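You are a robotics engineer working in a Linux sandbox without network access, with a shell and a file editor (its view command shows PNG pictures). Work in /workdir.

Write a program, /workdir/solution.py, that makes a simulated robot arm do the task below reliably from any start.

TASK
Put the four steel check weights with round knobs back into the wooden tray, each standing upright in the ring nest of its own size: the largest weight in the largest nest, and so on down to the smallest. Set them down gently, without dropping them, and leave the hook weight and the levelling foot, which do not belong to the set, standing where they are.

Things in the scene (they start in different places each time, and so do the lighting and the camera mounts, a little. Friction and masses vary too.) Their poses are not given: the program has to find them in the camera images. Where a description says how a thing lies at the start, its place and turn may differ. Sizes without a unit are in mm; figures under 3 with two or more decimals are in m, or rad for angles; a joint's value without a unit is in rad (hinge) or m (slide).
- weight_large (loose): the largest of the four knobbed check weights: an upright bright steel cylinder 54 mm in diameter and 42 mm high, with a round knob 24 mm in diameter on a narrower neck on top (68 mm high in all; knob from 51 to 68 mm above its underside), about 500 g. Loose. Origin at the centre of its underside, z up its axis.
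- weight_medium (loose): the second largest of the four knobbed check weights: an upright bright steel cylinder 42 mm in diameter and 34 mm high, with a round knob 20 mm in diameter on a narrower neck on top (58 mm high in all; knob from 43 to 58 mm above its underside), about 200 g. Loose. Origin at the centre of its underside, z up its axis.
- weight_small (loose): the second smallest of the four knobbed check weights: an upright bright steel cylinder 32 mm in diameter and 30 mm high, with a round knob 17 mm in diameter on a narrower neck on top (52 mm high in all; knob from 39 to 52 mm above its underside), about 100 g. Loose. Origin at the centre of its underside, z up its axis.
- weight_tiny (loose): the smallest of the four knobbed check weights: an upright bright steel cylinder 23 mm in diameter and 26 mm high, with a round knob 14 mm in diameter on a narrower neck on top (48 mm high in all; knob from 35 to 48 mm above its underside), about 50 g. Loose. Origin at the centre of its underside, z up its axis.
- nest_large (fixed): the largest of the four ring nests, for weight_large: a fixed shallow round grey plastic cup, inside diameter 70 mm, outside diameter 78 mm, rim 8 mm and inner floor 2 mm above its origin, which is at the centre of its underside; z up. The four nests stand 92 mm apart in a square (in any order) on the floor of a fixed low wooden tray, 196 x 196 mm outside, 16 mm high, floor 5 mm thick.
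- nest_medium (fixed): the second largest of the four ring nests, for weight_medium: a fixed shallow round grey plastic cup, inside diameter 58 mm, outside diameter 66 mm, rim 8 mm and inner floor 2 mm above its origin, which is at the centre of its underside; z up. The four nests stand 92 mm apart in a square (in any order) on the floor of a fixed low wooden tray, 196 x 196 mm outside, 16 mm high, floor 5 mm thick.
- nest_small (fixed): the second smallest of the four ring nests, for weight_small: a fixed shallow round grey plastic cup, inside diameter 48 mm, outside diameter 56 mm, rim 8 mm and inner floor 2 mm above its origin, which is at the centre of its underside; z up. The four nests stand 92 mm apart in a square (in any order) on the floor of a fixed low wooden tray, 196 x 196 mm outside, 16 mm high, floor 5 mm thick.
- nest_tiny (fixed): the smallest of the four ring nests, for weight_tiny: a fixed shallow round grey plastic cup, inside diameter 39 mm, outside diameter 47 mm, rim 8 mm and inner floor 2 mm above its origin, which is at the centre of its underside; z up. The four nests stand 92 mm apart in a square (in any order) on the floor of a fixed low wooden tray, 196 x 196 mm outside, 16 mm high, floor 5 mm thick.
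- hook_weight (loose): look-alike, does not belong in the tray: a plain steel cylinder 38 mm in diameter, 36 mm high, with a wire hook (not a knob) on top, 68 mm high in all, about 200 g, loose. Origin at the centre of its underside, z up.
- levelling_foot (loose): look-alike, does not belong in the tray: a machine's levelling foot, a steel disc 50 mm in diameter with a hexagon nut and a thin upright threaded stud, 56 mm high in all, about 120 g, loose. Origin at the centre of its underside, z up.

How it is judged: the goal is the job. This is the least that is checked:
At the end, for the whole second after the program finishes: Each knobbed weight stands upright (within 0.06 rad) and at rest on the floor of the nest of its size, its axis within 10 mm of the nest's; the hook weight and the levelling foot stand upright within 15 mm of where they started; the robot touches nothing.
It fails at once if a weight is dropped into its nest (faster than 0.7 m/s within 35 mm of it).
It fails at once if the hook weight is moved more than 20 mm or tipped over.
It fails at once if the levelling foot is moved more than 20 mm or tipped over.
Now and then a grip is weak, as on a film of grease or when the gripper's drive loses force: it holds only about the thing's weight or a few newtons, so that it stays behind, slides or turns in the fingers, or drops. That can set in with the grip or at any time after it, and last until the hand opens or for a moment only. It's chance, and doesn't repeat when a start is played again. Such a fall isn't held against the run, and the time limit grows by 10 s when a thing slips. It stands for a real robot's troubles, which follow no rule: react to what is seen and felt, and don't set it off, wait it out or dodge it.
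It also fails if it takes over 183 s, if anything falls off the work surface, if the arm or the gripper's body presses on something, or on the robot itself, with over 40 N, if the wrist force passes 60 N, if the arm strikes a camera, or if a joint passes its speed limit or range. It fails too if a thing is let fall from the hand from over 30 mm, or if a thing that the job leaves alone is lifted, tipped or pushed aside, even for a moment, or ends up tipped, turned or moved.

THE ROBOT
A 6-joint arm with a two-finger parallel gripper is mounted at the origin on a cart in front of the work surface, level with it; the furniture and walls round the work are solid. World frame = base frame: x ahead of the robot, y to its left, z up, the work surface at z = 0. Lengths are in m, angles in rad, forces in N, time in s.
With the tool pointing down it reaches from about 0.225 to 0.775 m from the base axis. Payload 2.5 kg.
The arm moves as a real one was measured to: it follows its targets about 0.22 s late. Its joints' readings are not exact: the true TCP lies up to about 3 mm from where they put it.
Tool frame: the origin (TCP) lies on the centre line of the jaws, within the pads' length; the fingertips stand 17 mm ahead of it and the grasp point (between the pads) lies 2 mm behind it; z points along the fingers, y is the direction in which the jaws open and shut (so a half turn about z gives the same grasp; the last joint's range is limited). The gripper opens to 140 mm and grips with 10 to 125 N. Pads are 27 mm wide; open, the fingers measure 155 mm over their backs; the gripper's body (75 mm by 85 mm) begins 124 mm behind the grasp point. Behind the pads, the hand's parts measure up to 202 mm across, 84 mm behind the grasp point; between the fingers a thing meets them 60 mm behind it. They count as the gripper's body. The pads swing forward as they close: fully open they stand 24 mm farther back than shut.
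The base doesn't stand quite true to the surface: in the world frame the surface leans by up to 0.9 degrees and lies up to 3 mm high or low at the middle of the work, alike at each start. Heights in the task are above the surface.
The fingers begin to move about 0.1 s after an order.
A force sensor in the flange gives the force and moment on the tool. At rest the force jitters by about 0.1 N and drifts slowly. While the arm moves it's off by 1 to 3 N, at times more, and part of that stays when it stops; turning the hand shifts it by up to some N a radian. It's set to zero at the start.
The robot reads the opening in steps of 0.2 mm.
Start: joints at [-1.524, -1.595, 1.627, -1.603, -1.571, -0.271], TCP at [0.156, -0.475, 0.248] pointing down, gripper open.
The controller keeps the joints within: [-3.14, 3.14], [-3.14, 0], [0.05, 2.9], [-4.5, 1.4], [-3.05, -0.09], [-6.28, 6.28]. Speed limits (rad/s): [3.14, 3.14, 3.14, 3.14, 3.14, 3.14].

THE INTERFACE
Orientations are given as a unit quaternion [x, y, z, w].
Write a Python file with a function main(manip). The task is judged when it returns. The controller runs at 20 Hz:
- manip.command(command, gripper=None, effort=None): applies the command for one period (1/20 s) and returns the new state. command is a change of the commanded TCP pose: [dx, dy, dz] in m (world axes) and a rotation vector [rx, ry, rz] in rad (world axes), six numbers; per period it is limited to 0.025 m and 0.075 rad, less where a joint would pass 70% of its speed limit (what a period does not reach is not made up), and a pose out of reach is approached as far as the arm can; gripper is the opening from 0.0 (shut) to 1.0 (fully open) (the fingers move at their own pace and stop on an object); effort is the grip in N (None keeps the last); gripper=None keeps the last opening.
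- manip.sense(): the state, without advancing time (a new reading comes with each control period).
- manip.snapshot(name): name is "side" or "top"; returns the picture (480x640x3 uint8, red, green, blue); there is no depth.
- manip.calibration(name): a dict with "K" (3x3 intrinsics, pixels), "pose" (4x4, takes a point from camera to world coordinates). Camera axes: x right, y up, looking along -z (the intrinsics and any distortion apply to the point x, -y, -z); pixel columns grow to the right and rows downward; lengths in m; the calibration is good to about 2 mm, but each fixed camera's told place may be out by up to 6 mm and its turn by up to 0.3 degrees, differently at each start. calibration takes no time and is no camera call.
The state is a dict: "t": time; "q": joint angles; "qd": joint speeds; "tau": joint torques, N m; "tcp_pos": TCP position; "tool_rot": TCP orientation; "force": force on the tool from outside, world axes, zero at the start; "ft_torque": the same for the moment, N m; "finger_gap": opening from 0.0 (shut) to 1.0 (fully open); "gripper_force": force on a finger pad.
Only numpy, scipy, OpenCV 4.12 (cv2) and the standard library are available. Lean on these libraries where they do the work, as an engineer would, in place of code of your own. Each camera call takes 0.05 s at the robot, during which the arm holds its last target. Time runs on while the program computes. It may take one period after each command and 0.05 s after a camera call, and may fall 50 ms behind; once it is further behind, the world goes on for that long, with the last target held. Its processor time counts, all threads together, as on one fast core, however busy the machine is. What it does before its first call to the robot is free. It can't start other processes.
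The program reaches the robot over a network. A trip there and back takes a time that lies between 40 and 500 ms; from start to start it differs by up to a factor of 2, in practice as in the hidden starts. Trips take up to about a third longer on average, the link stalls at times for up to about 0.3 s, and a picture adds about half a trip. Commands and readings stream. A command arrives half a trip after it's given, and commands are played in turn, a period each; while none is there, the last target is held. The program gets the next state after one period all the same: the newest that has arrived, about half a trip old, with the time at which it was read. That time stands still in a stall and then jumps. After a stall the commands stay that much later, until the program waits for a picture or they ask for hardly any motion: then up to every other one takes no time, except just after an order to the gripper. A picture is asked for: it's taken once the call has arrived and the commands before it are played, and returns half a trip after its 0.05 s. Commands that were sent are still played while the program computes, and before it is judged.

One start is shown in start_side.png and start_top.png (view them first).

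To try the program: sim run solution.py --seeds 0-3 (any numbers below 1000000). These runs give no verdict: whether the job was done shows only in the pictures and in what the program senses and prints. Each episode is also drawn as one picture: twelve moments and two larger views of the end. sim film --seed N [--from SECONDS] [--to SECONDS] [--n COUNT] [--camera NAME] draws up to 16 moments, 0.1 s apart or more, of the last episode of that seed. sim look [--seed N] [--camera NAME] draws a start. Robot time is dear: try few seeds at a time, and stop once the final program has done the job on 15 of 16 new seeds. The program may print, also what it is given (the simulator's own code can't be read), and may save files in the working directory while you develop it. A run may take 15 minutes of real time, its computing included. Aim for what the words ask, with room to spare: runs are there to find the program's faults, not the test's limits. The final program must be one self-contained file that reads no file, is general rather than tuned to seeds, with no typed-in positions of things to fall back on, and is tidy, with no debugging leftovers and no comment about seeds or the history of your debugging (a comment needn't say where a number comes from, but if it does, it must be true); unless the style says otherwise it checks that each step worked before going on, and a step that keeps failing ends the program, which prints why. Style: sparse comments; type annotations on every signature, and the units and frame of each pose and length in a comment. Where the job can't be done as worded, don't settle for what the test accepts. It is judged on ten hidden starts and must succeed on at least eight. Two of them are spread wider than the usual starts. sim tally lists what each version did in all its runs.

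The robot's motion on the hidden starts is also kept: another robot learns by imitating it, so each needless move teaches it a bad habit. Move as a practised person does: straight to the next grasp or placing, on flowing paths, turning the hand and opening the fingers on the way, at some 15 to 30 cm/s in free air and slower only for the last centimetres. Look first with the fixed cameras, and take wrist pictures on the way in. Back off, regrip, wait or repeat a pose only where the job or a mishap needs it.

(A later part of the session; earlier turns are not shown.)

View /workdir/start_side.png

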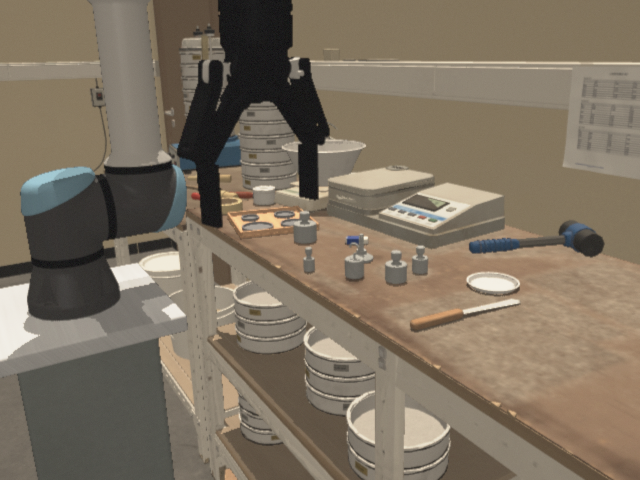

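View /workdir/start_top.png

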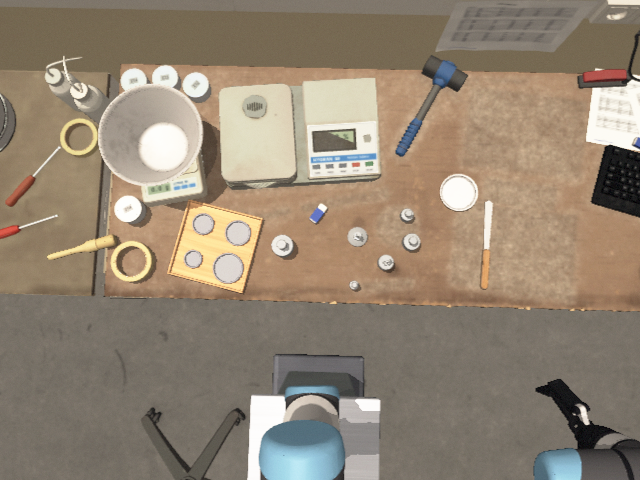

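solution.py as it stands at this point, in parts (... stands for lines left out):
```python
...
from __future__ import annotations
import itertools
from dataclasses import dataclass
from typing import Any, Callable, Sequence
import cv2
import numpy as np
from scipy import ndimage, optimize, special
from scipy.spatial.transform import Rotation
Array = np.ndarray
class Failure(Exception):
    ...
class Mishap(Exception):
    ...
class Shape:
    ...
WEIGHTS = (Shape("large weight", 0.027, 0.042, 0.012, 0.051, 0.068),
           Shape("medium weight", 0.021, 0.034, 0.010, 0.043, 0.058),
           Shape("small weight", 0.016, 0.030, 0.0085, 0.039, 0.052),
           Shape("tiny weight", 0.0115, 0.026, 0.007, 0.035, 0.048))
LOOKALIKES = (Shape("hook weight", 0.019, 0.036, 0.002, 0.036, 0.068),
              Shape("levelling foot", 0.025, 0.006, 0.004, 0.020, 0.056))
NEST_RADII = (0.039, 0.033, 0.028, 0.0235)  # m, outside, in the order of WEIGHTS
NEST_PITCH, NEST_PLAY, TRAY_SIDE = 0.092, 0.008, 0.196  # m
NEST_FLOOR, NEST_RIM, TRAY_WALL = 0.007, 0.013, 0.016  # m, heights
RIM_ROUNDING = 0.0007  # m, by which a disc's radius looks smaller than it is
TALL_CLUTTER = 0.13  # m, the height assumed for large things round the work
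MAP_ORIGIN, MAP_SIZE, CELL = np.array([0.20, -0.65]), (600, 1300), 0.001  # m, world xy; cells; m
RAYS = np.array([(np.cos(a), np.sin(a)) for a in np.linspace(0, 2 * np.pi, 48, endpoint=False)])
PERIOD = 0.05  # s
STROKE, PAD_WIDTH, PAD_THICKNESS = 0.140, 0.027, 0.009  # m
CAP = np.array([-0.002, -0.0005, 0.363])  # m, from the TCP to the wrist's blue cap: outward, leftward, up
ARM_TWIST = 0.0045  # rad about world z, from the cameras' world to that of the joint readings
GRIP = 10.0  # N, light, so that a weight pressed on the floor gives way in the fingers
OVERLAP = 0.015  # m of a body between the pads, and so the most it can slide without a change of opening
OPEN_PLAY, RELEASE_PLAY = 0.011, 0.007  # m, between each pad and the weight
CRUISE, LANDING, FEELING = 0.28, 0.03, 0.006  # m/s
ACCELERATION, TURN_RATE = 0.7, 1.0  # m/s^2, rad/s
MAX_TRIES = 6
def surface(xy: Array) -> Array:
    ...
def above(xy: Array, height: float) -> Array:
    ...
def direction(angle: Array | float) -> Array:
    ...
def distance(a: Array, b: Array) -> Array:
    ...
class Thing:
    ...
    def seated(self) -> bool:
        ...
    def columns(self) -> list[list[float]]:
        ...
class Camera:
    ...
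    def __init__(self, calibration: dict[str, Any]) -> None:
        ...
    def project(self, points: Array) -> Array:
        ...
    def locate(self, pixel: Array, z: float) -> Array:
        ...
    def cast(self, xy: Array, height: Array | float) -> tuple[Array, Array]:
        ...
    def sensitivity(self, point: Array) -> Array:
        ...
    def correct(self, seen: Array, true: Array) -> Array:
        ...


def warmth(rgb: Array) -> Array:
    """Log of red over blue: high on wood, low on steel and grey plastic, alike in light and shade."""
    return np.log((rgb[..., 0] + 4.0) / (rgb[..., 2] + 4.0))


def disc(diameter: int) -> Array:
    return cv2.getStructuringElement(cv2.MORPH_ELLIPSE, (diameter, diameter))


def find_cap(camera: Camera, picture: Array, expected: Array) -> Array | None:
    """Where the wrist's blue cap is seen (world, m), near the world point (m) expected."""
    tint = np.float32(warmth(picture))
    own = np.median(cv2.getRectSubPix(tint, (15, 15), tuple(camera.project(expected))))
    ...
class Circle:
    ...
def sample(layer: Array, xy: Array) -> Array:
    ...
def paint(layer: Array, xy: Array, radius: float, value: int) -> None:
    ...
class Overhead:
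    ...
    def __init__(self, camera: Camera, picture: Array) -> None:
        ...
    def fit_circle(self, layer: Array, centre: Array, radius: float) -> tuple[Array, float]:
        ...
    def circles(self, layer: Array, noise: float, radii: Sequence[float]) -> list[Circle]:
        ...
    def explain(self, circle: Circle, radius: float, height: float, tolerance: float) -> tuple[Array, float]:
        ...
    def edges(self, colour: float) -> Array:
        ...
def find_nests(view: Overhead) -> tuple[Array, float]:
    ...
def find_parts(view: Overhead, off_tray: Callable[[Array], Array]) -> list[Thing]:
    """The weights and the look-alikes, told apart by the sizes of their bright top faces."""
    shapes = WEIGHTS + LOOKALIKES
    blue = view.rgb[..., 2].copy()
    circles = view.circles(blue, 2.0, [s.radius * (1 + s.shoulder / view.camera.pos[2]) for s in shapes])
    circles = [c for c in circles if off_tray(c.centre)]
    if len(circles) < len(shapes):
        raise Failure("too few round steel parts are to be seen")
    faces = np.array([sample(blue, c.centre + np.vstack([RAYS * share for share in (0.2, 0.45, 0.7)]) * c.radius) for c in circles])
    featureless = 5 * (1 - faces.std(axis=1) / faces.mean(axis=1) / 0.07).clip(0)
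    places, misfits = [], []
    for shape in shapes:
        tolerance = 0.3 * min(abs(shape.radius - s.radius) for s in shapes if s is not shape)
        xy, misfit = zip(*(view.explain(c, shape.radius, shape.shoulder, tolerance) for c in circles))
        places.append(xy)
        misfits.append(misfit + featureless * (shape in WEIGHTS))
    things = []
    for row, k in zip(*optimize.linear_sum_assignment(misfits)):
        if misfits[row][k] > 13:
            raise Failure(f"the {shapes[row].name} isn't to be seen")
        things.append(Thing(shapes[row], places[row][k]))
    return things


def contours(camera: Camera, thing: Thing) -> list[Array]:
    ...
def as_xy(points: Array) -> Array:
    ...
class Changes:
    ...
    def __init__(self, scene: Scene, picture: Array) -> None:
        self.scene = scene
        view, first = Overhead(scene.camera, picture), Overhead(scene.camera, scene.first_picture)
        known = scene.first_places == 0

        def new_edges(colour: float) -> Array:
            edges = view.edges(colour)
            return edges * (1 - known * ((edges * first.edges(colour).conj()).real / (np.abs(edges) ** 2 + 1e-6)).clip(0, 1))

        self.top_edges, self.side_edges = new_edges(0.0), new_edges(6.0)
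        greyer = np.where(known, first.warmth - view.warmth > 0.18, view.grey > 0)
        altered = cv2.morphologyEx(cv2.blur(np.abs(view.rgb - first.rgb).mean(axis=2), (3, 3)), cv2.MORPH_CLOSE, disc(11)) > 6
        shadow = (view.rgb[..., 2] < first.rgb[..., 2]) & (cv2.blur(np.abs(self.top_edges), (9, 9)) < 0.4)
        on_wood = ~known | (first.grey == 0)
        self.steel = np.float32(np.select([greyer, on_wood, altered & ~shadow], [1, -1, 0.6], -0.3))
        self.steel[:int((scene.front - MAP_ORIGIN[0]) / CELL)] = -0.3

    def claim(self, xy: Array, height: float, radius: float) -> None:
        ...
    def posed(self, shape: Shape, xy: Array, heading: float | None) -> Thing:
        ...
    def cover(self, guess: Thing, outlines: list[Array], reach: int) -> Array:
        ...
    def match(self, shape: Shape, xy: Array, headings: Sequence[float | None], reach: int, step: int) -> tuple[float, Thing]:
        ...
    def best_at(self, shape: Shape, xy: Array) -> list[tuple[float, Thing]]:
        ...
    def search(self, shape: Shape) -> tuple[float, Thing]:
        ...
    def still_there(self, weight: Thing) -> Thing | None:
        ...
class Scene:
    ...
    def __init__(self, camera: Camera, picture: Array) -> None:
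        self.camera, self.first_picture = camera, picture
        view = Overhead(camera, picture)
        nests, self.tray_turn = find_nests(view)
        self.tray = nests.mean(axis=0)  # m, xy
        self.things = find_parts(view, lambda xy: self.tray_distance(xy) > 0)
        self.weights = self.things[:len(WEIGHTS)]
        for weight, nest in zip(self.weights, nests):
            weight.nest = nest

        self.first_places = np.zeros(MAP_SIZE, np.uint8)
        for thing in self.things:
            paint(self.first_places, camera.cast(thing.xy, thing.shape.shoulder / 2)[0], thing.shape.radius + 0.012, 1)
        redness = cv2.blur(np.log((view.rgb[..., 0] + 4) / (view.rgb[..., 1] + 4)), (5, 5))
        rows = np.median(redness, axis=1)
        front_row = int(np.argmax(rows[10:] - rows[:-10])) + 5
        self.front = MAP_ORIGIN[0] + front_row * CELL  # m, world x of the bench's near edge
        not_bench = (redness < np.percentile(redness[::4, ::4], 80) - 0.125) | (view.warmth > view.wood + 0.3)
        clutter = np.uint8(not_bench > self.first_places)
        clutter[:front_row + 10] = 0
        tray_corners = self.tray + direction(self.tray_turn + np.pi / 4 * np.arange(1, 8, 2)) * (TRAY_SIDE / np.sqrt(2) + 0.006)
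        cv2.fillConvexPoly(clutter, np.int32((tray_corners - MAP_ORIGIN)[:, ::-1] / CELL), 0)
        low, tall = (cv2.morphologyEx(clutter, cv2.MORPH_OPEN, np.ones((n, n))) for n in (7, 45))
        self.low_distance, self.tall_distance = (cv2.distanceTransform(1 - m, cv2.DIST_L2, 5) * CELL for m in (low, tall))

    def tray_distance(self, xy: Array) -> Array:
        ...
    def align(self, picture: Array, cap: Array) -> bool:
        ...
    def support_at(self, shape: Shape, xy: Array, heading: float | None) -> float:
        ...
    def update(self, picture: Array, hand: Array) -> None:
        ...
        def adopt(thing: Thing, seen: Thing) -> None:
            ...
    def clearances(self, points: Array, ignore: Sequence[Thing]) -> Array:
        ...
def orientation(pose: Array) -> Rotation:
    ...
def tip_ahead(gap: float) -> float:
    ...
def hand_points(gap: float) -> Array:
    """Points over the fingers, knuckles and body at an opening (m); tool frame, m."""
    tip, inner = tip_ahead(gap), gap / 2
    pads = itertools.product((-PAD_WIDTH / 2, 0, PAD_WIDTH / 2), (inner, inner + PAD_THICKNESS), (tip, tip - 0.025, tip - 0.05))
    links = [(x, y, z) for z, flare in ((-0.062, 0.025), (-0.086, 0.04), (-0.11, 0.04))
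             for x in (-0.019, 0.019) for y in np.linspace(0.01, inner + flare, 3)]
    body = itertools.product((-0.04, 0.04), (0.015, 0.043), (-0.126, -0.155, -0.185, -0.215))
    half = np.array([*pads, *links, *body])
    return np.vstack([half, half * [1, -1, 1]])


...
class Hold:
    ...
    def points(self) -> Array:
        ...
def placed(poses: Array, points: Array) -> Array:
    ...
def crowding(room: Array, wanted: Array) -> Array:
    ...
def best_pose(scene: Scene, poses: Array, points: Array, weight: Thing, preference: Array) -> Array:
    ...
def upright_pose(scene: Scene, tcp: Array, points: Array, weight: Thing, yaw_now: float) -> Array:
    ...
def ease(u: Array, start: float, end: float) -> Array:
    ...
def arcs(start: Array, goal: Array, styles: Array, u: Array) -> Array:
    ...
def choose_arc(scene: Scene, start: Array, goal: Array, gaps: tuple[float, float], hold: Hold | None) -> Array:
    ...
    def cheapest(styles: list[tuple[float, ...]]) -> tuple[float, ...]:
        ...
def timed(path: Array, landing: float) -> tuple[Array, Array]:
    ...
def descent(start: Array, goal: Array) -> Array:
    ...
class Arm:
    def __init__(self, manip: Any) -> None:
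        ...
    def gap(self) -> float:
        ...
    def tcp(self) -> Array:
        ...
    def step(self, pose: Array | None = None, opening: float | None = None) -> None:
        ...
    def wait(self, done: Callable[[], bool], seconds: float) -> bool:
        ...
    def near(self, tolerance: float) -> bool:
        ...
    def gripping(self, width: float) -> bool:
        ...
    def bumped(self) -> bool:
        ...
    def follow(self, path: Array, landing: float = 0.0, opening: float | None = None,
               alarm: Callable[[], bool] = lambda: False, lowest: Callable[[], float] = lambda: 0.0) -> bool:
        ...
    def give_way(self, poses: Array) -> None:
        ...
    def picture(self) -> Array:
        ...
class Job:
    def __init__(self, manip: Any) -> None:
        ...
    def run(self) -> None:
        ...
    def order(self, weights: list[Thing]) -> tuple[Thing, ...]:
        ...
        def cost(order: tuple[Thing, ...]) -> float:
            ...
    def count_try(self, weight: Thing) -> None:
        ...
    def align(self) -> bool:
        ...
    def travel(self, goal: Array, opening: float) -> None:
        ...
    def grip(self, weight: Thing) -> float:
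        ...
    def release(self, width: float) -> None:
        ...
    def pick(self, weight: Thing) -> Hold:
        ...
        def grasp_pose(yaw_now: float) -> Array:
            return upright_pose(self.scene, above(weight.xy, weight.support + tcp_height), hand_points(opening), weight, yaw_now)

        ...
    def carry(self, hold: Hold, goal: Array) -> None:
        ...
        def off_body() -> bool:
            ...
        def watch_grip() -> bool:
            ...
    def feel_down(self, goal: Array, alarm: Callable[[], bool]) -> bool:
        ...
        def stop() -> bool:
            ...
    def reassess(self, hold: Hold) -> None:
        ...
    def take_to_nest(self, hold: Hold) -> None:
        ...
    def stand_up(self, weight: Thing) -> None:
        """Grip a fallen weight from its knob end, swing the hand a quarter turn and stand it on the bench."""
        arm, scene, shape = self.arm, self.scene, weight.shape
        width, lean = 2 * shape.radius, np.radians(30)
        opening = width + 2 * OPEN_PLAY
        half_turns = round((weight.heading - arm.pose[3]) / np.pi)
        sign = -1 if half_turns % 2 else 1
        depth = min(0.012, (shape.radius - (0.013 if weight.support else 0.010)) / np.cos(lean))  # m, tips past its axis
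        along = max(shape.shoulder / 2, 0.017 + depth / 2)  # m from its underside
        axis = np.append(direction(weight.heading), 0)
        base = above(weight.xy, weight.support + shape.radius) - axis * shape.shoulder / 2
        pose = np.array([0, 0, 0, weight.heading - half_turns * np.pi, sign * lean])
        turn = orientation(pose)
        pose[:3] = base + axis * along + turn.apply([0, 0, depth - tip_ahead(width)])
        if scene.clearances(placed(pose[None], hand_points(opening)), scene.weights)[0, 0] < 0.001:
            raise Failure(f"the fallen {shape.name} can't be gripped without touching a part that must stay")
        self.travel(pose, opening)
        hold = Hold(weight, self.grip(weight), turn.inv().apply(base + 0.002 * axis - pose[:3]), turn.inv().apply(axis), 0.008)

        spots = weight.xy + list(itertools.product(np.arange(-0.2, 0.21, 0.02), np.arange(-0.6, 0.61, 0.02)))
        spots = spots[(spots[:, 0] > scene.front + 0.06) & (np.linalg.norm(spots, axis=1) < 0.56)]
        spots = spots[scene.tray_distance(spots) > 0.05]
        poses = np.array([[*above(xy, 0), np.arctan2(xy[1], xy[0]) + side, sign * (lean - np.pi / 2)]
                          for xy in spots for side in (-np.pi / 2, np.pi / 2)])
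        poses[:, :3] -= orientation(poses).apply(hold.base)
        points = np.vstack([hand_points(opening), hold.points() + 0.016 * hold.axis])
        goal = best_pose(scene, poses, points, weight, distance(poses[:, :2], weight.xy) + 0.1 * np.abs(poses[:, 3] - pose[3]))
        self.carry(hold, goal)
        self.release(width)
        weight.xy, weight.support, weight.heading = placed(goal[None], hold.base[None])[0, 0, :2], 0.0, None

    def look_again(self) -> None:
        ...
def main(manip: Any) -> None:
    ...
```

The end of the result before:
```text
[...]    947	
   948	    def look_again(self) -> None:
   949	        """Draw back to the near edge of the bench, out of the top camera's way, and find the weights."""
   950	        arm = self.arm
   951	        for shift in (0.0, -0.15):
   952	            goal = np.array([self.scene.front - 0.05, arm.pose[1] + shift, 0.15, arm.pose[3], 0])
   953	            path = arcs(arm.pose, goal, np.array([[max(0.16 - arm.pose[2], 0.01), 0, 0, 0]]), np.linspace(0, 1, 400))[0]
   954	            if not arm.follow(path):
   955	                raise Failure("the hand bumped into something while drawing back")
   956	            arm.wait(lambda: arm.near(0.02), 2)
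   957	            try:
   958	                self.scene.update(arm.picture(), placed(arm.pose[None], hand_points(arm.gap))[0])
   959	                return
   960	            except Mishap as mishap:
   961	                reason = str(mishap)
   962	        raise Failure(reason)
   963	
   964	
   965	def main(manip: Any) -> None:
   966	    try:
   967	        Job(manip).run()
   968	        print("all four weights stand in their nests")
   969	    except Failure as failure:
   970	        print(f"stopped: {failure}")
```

```bash
cd /workdir && sed -n 264,284p solution.py; awk 'length>125{print FNR": "length}' solution.py; cp solution.py solution_pre_tidy.bak; cat t8.py; cat t6.py | head -50
```

```text
        fits = [view.explain(c, radius, NEST_RIM - 0.003, 0.0008) for c in circles]
        options.append([f for f in fits if f[1] < 16])
    squares = []
    for choice in itertools.product(*options):
        seen = np.array([xy for xy, _ in choice])
        spokes = (seen - seen.mean(axis=0)) @ [1, 1j]
        turn = np.angle(-np.sum(spokes ** 4)) / 4
        corners = turn + np.pi / 4 + np.pi / 2 * np.rint((np.angle(spokes) - turn - np.pi / 4) / (np.pi / 2))
        square = seen.mean(axis=0) + direction(corners) * NEST_PITCH / np.sqrt(2)
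        if distance(square, seen).max() < 0.004:
            squares.append((sum(misfit for _, misfit in choice), square, turn))
    if not squares:
        raise Failure("the tray's four nests aren't to be seen")
    return min(squares, key=lambda s: s[0])[1:]


def find_parts(view: Overhead, off_tray: Callable[[Array], Array]) -> list[Thing]:
    """The weights and the look-alikes, told apart by the sizes of their bright top faces."""
    shapes = WEIGHTS + LOOKALIKES
    blue = view.rgb[..., 2].copy()
    circles = view.circles(blue, 2.0, [s.radius * (1 + s.shoulder / view.camera.pos[2]) for s in shapes])
288: 132
343: 126
444: 128
524: 128
826: 129
934: 127
943: 127
from ld import *;from solution import *
rng=np.random.default_rng(0);bad=0
for k,d in enumerate(D):
    ref=Scene(Camera(d['top_cal']),d['top'])
    for j in range(2):
        g=rng.uniform(.5,1.25)*rng.uniform(.88,1.12,3);im=np.uint8((255*(d['top']/255)**rng.uniform(.85,1.2)*g+rng.normal(0,2,d['top'].shape)).clip(0,255))
        try:
            sc=Scene(Camera(d['top_cal']),im);e=max([distance(a.xy,b.xy) for a,b in zip(ref.things,sc.things)]+[distance(a.nest,b.nest) for a,b in zip(ref.weights,sc.weights)]+[abs(sc.front-ref.front)/3])
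            if e>.0035:print(k,g.round(2),'off',e,sc.front);bad+=1
        except Failure as e:print(k,g.round(2),e);bad+=1
print(bad,'of',2*len(D))
from ld import *;from solution import *;import sol_old,solution
np.set_printoptions(precision=2,suppress=True,linewidth=200)
lsa=optimize.linear_sum_assignment;cur={}
def spy(F):cur['F']=np.array(F);return lsa(F)
optimize.linear_sum_assignment=spy;MM=[];MF=[]
for k,d in enumerate(D):
    try:sc=Scene(Camera(d['top_cal']),d['top'])
    except Failure as e:print(k,e);continue
    F=cur['F'];r,c=lsa(F);tot=F[r,c].sum();m=[]
    for i in range(6):
        G=F.copy();G[i,c[i]]=999;m.append(G[lsa(G)].sum()-tot)
    MM.append(m);MF.append(F[r,c])
    if min(m)<3:print(k,F[r,c],np.array(m))
    if abs(sc.front-.381)>.012:print(k,'front',sc.front)
    try:
        o=sol_old.Scene(sol_old.Camera(d['top_cal']),d['top']);dp=[distance(a.xy,b.xy)*1e3 for a,b in zip(o.things,sc.things)]+[distance(a.nest,b.nest)*1e3 for a,b in zip(o.weights,sc.weights)]
        if max(dp)>3:print(k,'differs',np.array(dp))
    except Exception as e:print(k,'old:',e)
print('margin',np.min(MM,0),np.median(MM,0),'misfit',np.max(MF,0))
```

```bash
cd /workdir && python3 - <<'E'
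s=open('solution.py').read()
def r(a,b):
    global s
    assert s.count(a)==1,a
    s=s.replace(a,b)
r('''    faces = np.array([sample(blue, c.centre + np.vstack([RAYS * share for share in (0.2, 0.45, 0.7)]) * c.radius) for c in circles])
''','''    rings = np.vstack([RAYS * share for share in (0.2, 0.45, 0.7)])
    faces = np.array([sample(blue, c.centre + rings * c.radius) for c in circles])
''')
r('''        altered = cv2.morphologyEx(cv2.blur(np.abs(view.rgb - first.rgb).mean(axis=2), (3, 3)), cv2.MORPH_CLOSE, disc(11)) > 6
''','''        difference = cv2.blur(np.abs(view.rgb - first.rgb).mean(axis=2), (3, 3))
        altered = cv2.morphologyEx(difference, cv2.MORPH_CLOSE, disc(11)) > 6
''')
r('''        tray_corners = self.tray + direction(self.tray_turn + np.pi / 4 * np.arange(1, 8, 2)) * (TRAY_SIDE / np.sqrt(2) + 0.006)
''','''        diagonals = direction(self.tray_turn + np.pi / 4 * np.arange(1, 8, 2))
        tray_corners = self.tray + diagonals * (TRAY_SIDE / np.sqrt(2) + 0.006)
''')
r('''    pads = itertools.product((-PAD_WIDTH / 2, 0, PAD_WIDTH / 2), (inner, inner + PAD_THICKNESS), (tip, tip - 0.025, tip - 0.05))
''','''    pads = itertools.product((-PAD_WIDTH / 2, 0, PAD_WIDTH / 2), (inner, inner + PAD_THICKNESS),
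                             (tip, tip - 0.025, tip - 0.05))
''')
r('''            return upright_pose(self.scene, above(weight.xy, weight.support + tcp_height), hand_points(opening), weight, yaw_now)
''','''            tcp = above(weight.xy, weight.support + tcp_height)
            return upright_pose(self.scene, tcp, hand_points(opening), weight, yaw_now)
''')
r('''        hold = Hold(weight, self.grip(weight), turn.inv().apply(base + 0.002 * axis - pose[:3]), turn.inv().apply(axis), 0.008)
''','''        to_tool = turn.inv().apply
        hold = Hold(weight, self.grip(weight), to_tool(base + 0.002 * axis - pose[:3]), to_tool(axis), 0.008)
''')
r('''        goal = best_pose(scene, poses, points, weight, distance(poses[:, :2], weight.xy) + 0.1 * np.abs(poses[:, 3] - pose[3]))
''','''        effort = distance(poses[:, :2], weight.xy) + 0.1 * np.abs(poses[:, 3] - pose[3])
        goal = best_pose(scene, poses, points, weight, effort)
''')
r('''def disc(diameter: int) -> Array:
''','''def disc(diameter: int) -> Array:
    """A round kernel; diameter in cells or pixels."""
''')
open('solution.py','w').write(s)
E
python3 t6.py; python3 t5.py | tail -20; sim run solution.py --seeds 200-203
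```

```text
25 old: the medium weight isn't to be seen
34 [0.   0.01 0.   0.   0.02 0.61] [13.52 12.5   8.66  2.76  9.98 14.99]
52 [0.   0.08 0.02 3.96 0.05 0.4 ] [ 8.5  15.21 14.54  2.53  7.3   9.85]
57 [0.12 0.01 0.   0.49 0.18 0.87] [ 9.46 12.27 11.6   2.3  19.5   9.14]
68 old: the large weight isn't to be seen
margin [8.5  7.58 4.69 2.3  6.54 6.54] [10.47 16.27 11.74  5.94 16.61 13.55] misfit [1.5  0.77 0.64 3.96 0.56 9.41]
1.8 l None 1.72/1.13 n-0.19 | m 1.83 1.00/1.36 n-0.27 | s None 1.47/0.85 n-0.25 | t 1.52 1.20/1.92 n-0.13
0.8 l 3.14 1.09/1.44 n-0.31 | m None 1.70/1.09 n-0.27 | s None 0.95/0.61 n0.95 | t None 1.34/0.46 n0.24
0.7 l None 1.69/1.16 n-0.24 | m 1.52 1.04/1.44 n-0.27 | s None 0.87/0.61 n0.85 | t None 1.29/0.38 n-0.14
0.6 l None 1.84/1.32 n-0.33 | m 3.14 0.80/1.31 n-0.23 | s None 1.58/0.91 n-0.20 | t None 0.84/0.44 n0.85
0.7 l None 1.75/1.12 n-0.21 | m 4.29 1.30/1.95 n-0.28 | s None 1.51/0.89 n-0.25 | t None 0.84/0.52 n0.84
0.4 l None 1.07/0.90 n1.09 | m None 0.97/0.79 n0.96 | s None 0.77/0.62 n0.76 | t None 0.70/0.55 n0.70
0.4 l None 1.33/0.84 n1.32 | m None 1.18/0.83 n1.16 | s None 1.11/0.73 n1.08 | t None 0.79/0.58 n0.80
0.6 l None 1.83/1.35 n-0.33 | m 3.5 0.74/0.86 n-0.30 | s None 1.57/0.95 n0.95 | t None 0.94/0.57 n0.93
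0.7 l None 1.33/0.91 n1.35 | m 3.04 0.95/1.15 n0.95 | s None 1.06/0.66 n1.06 | t None 0.96/0.56 n0.95
0.8 l None 1.69/1.17 n-0.29 | m 2.09 0.98/1.16 n-0.17 | s None 0.91/1.27 n0.89 | t None 1.30/0.38 n-0.17
0.9 l 5.39 0.86/1.41 n-0.31 | m None 1.69/1.12 n0.33 | s None 0.95/0.64 n0.96 | t None 1.35/0.49 n-0.18
0.4 l None 1.15/0.83 n1.16 | m None 0.98/0.81 n0.98 | s None 0.96/0.65 n0.97 | t None 0.79/0.48 n0.79
0.4 l None 1.29/0.91 n1.29 | m None 1.07/0.92 n1.10 | s None 0.99/0.85 n0.98 | t None 0.73/0.54 n0.70
0.8 l None 1.11/0.90 n0.80 | m None 1.19/0.77 n1.19 | s None 1.22/0.62 n1.20 | t None 1.15/0.48 n1.15
0.4 l None 1.32/0.89 n1.32 | m None 1.27/0.85 n1.28 | s None 1.01/0.72 n0.99 | t None 0.82/0.39 n0.78
seed 200: ran (33.43 s, 0.81 s of it while the program computed)
  peaks (forces smoothed over 0.04 s; joint_speed as a share of its limit): {'wrist_N': 11.21, 'joint_speed': 0.19}
  printed:
    all four weights stand in their nests
seed 201: ran (30.68 s, 0.78 s of it while the program computed)
  peaks (forces smoothed over 0.04 s; joint_speed as a share of its limit): {'wrist_N': 14.69, 'joint_speed': 0.2}
  printed:
    all four weights stand in their nests
seed 202: ran (31.86 s, 0.78 s of it while the program computed)
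  peaks (forces smoothed over 0.04 s; joint_speed as a share of its limit): {'wrist_N': 9.91, 'joint_speed': 0.2}
  printed:
    all four weights stand in their nests
seed 203: ran (33.9 s, 0.85 s of it while the program computed)
  peaks (forces smoothed over 0.04 s; joint_speed as a share of its limit): {'wrist_N': 34.14, 'joint_speed': 0.19}
  printed:
    all four weights stand in their nests
seed 200 drawn, picture: /workdir/pics/film_96_200.png
seed 201 drawn, picture: /workdir/pics/film_96_201.png
seed 202 drawn, picture: /workdir/pics/film_96_202.png
seed 203 drawn, picture: /workdir/pics/film_96_203.png
4 run
```

View /workdir/pics/film_96_203.png

View /workdir/pics/film_96_201.png

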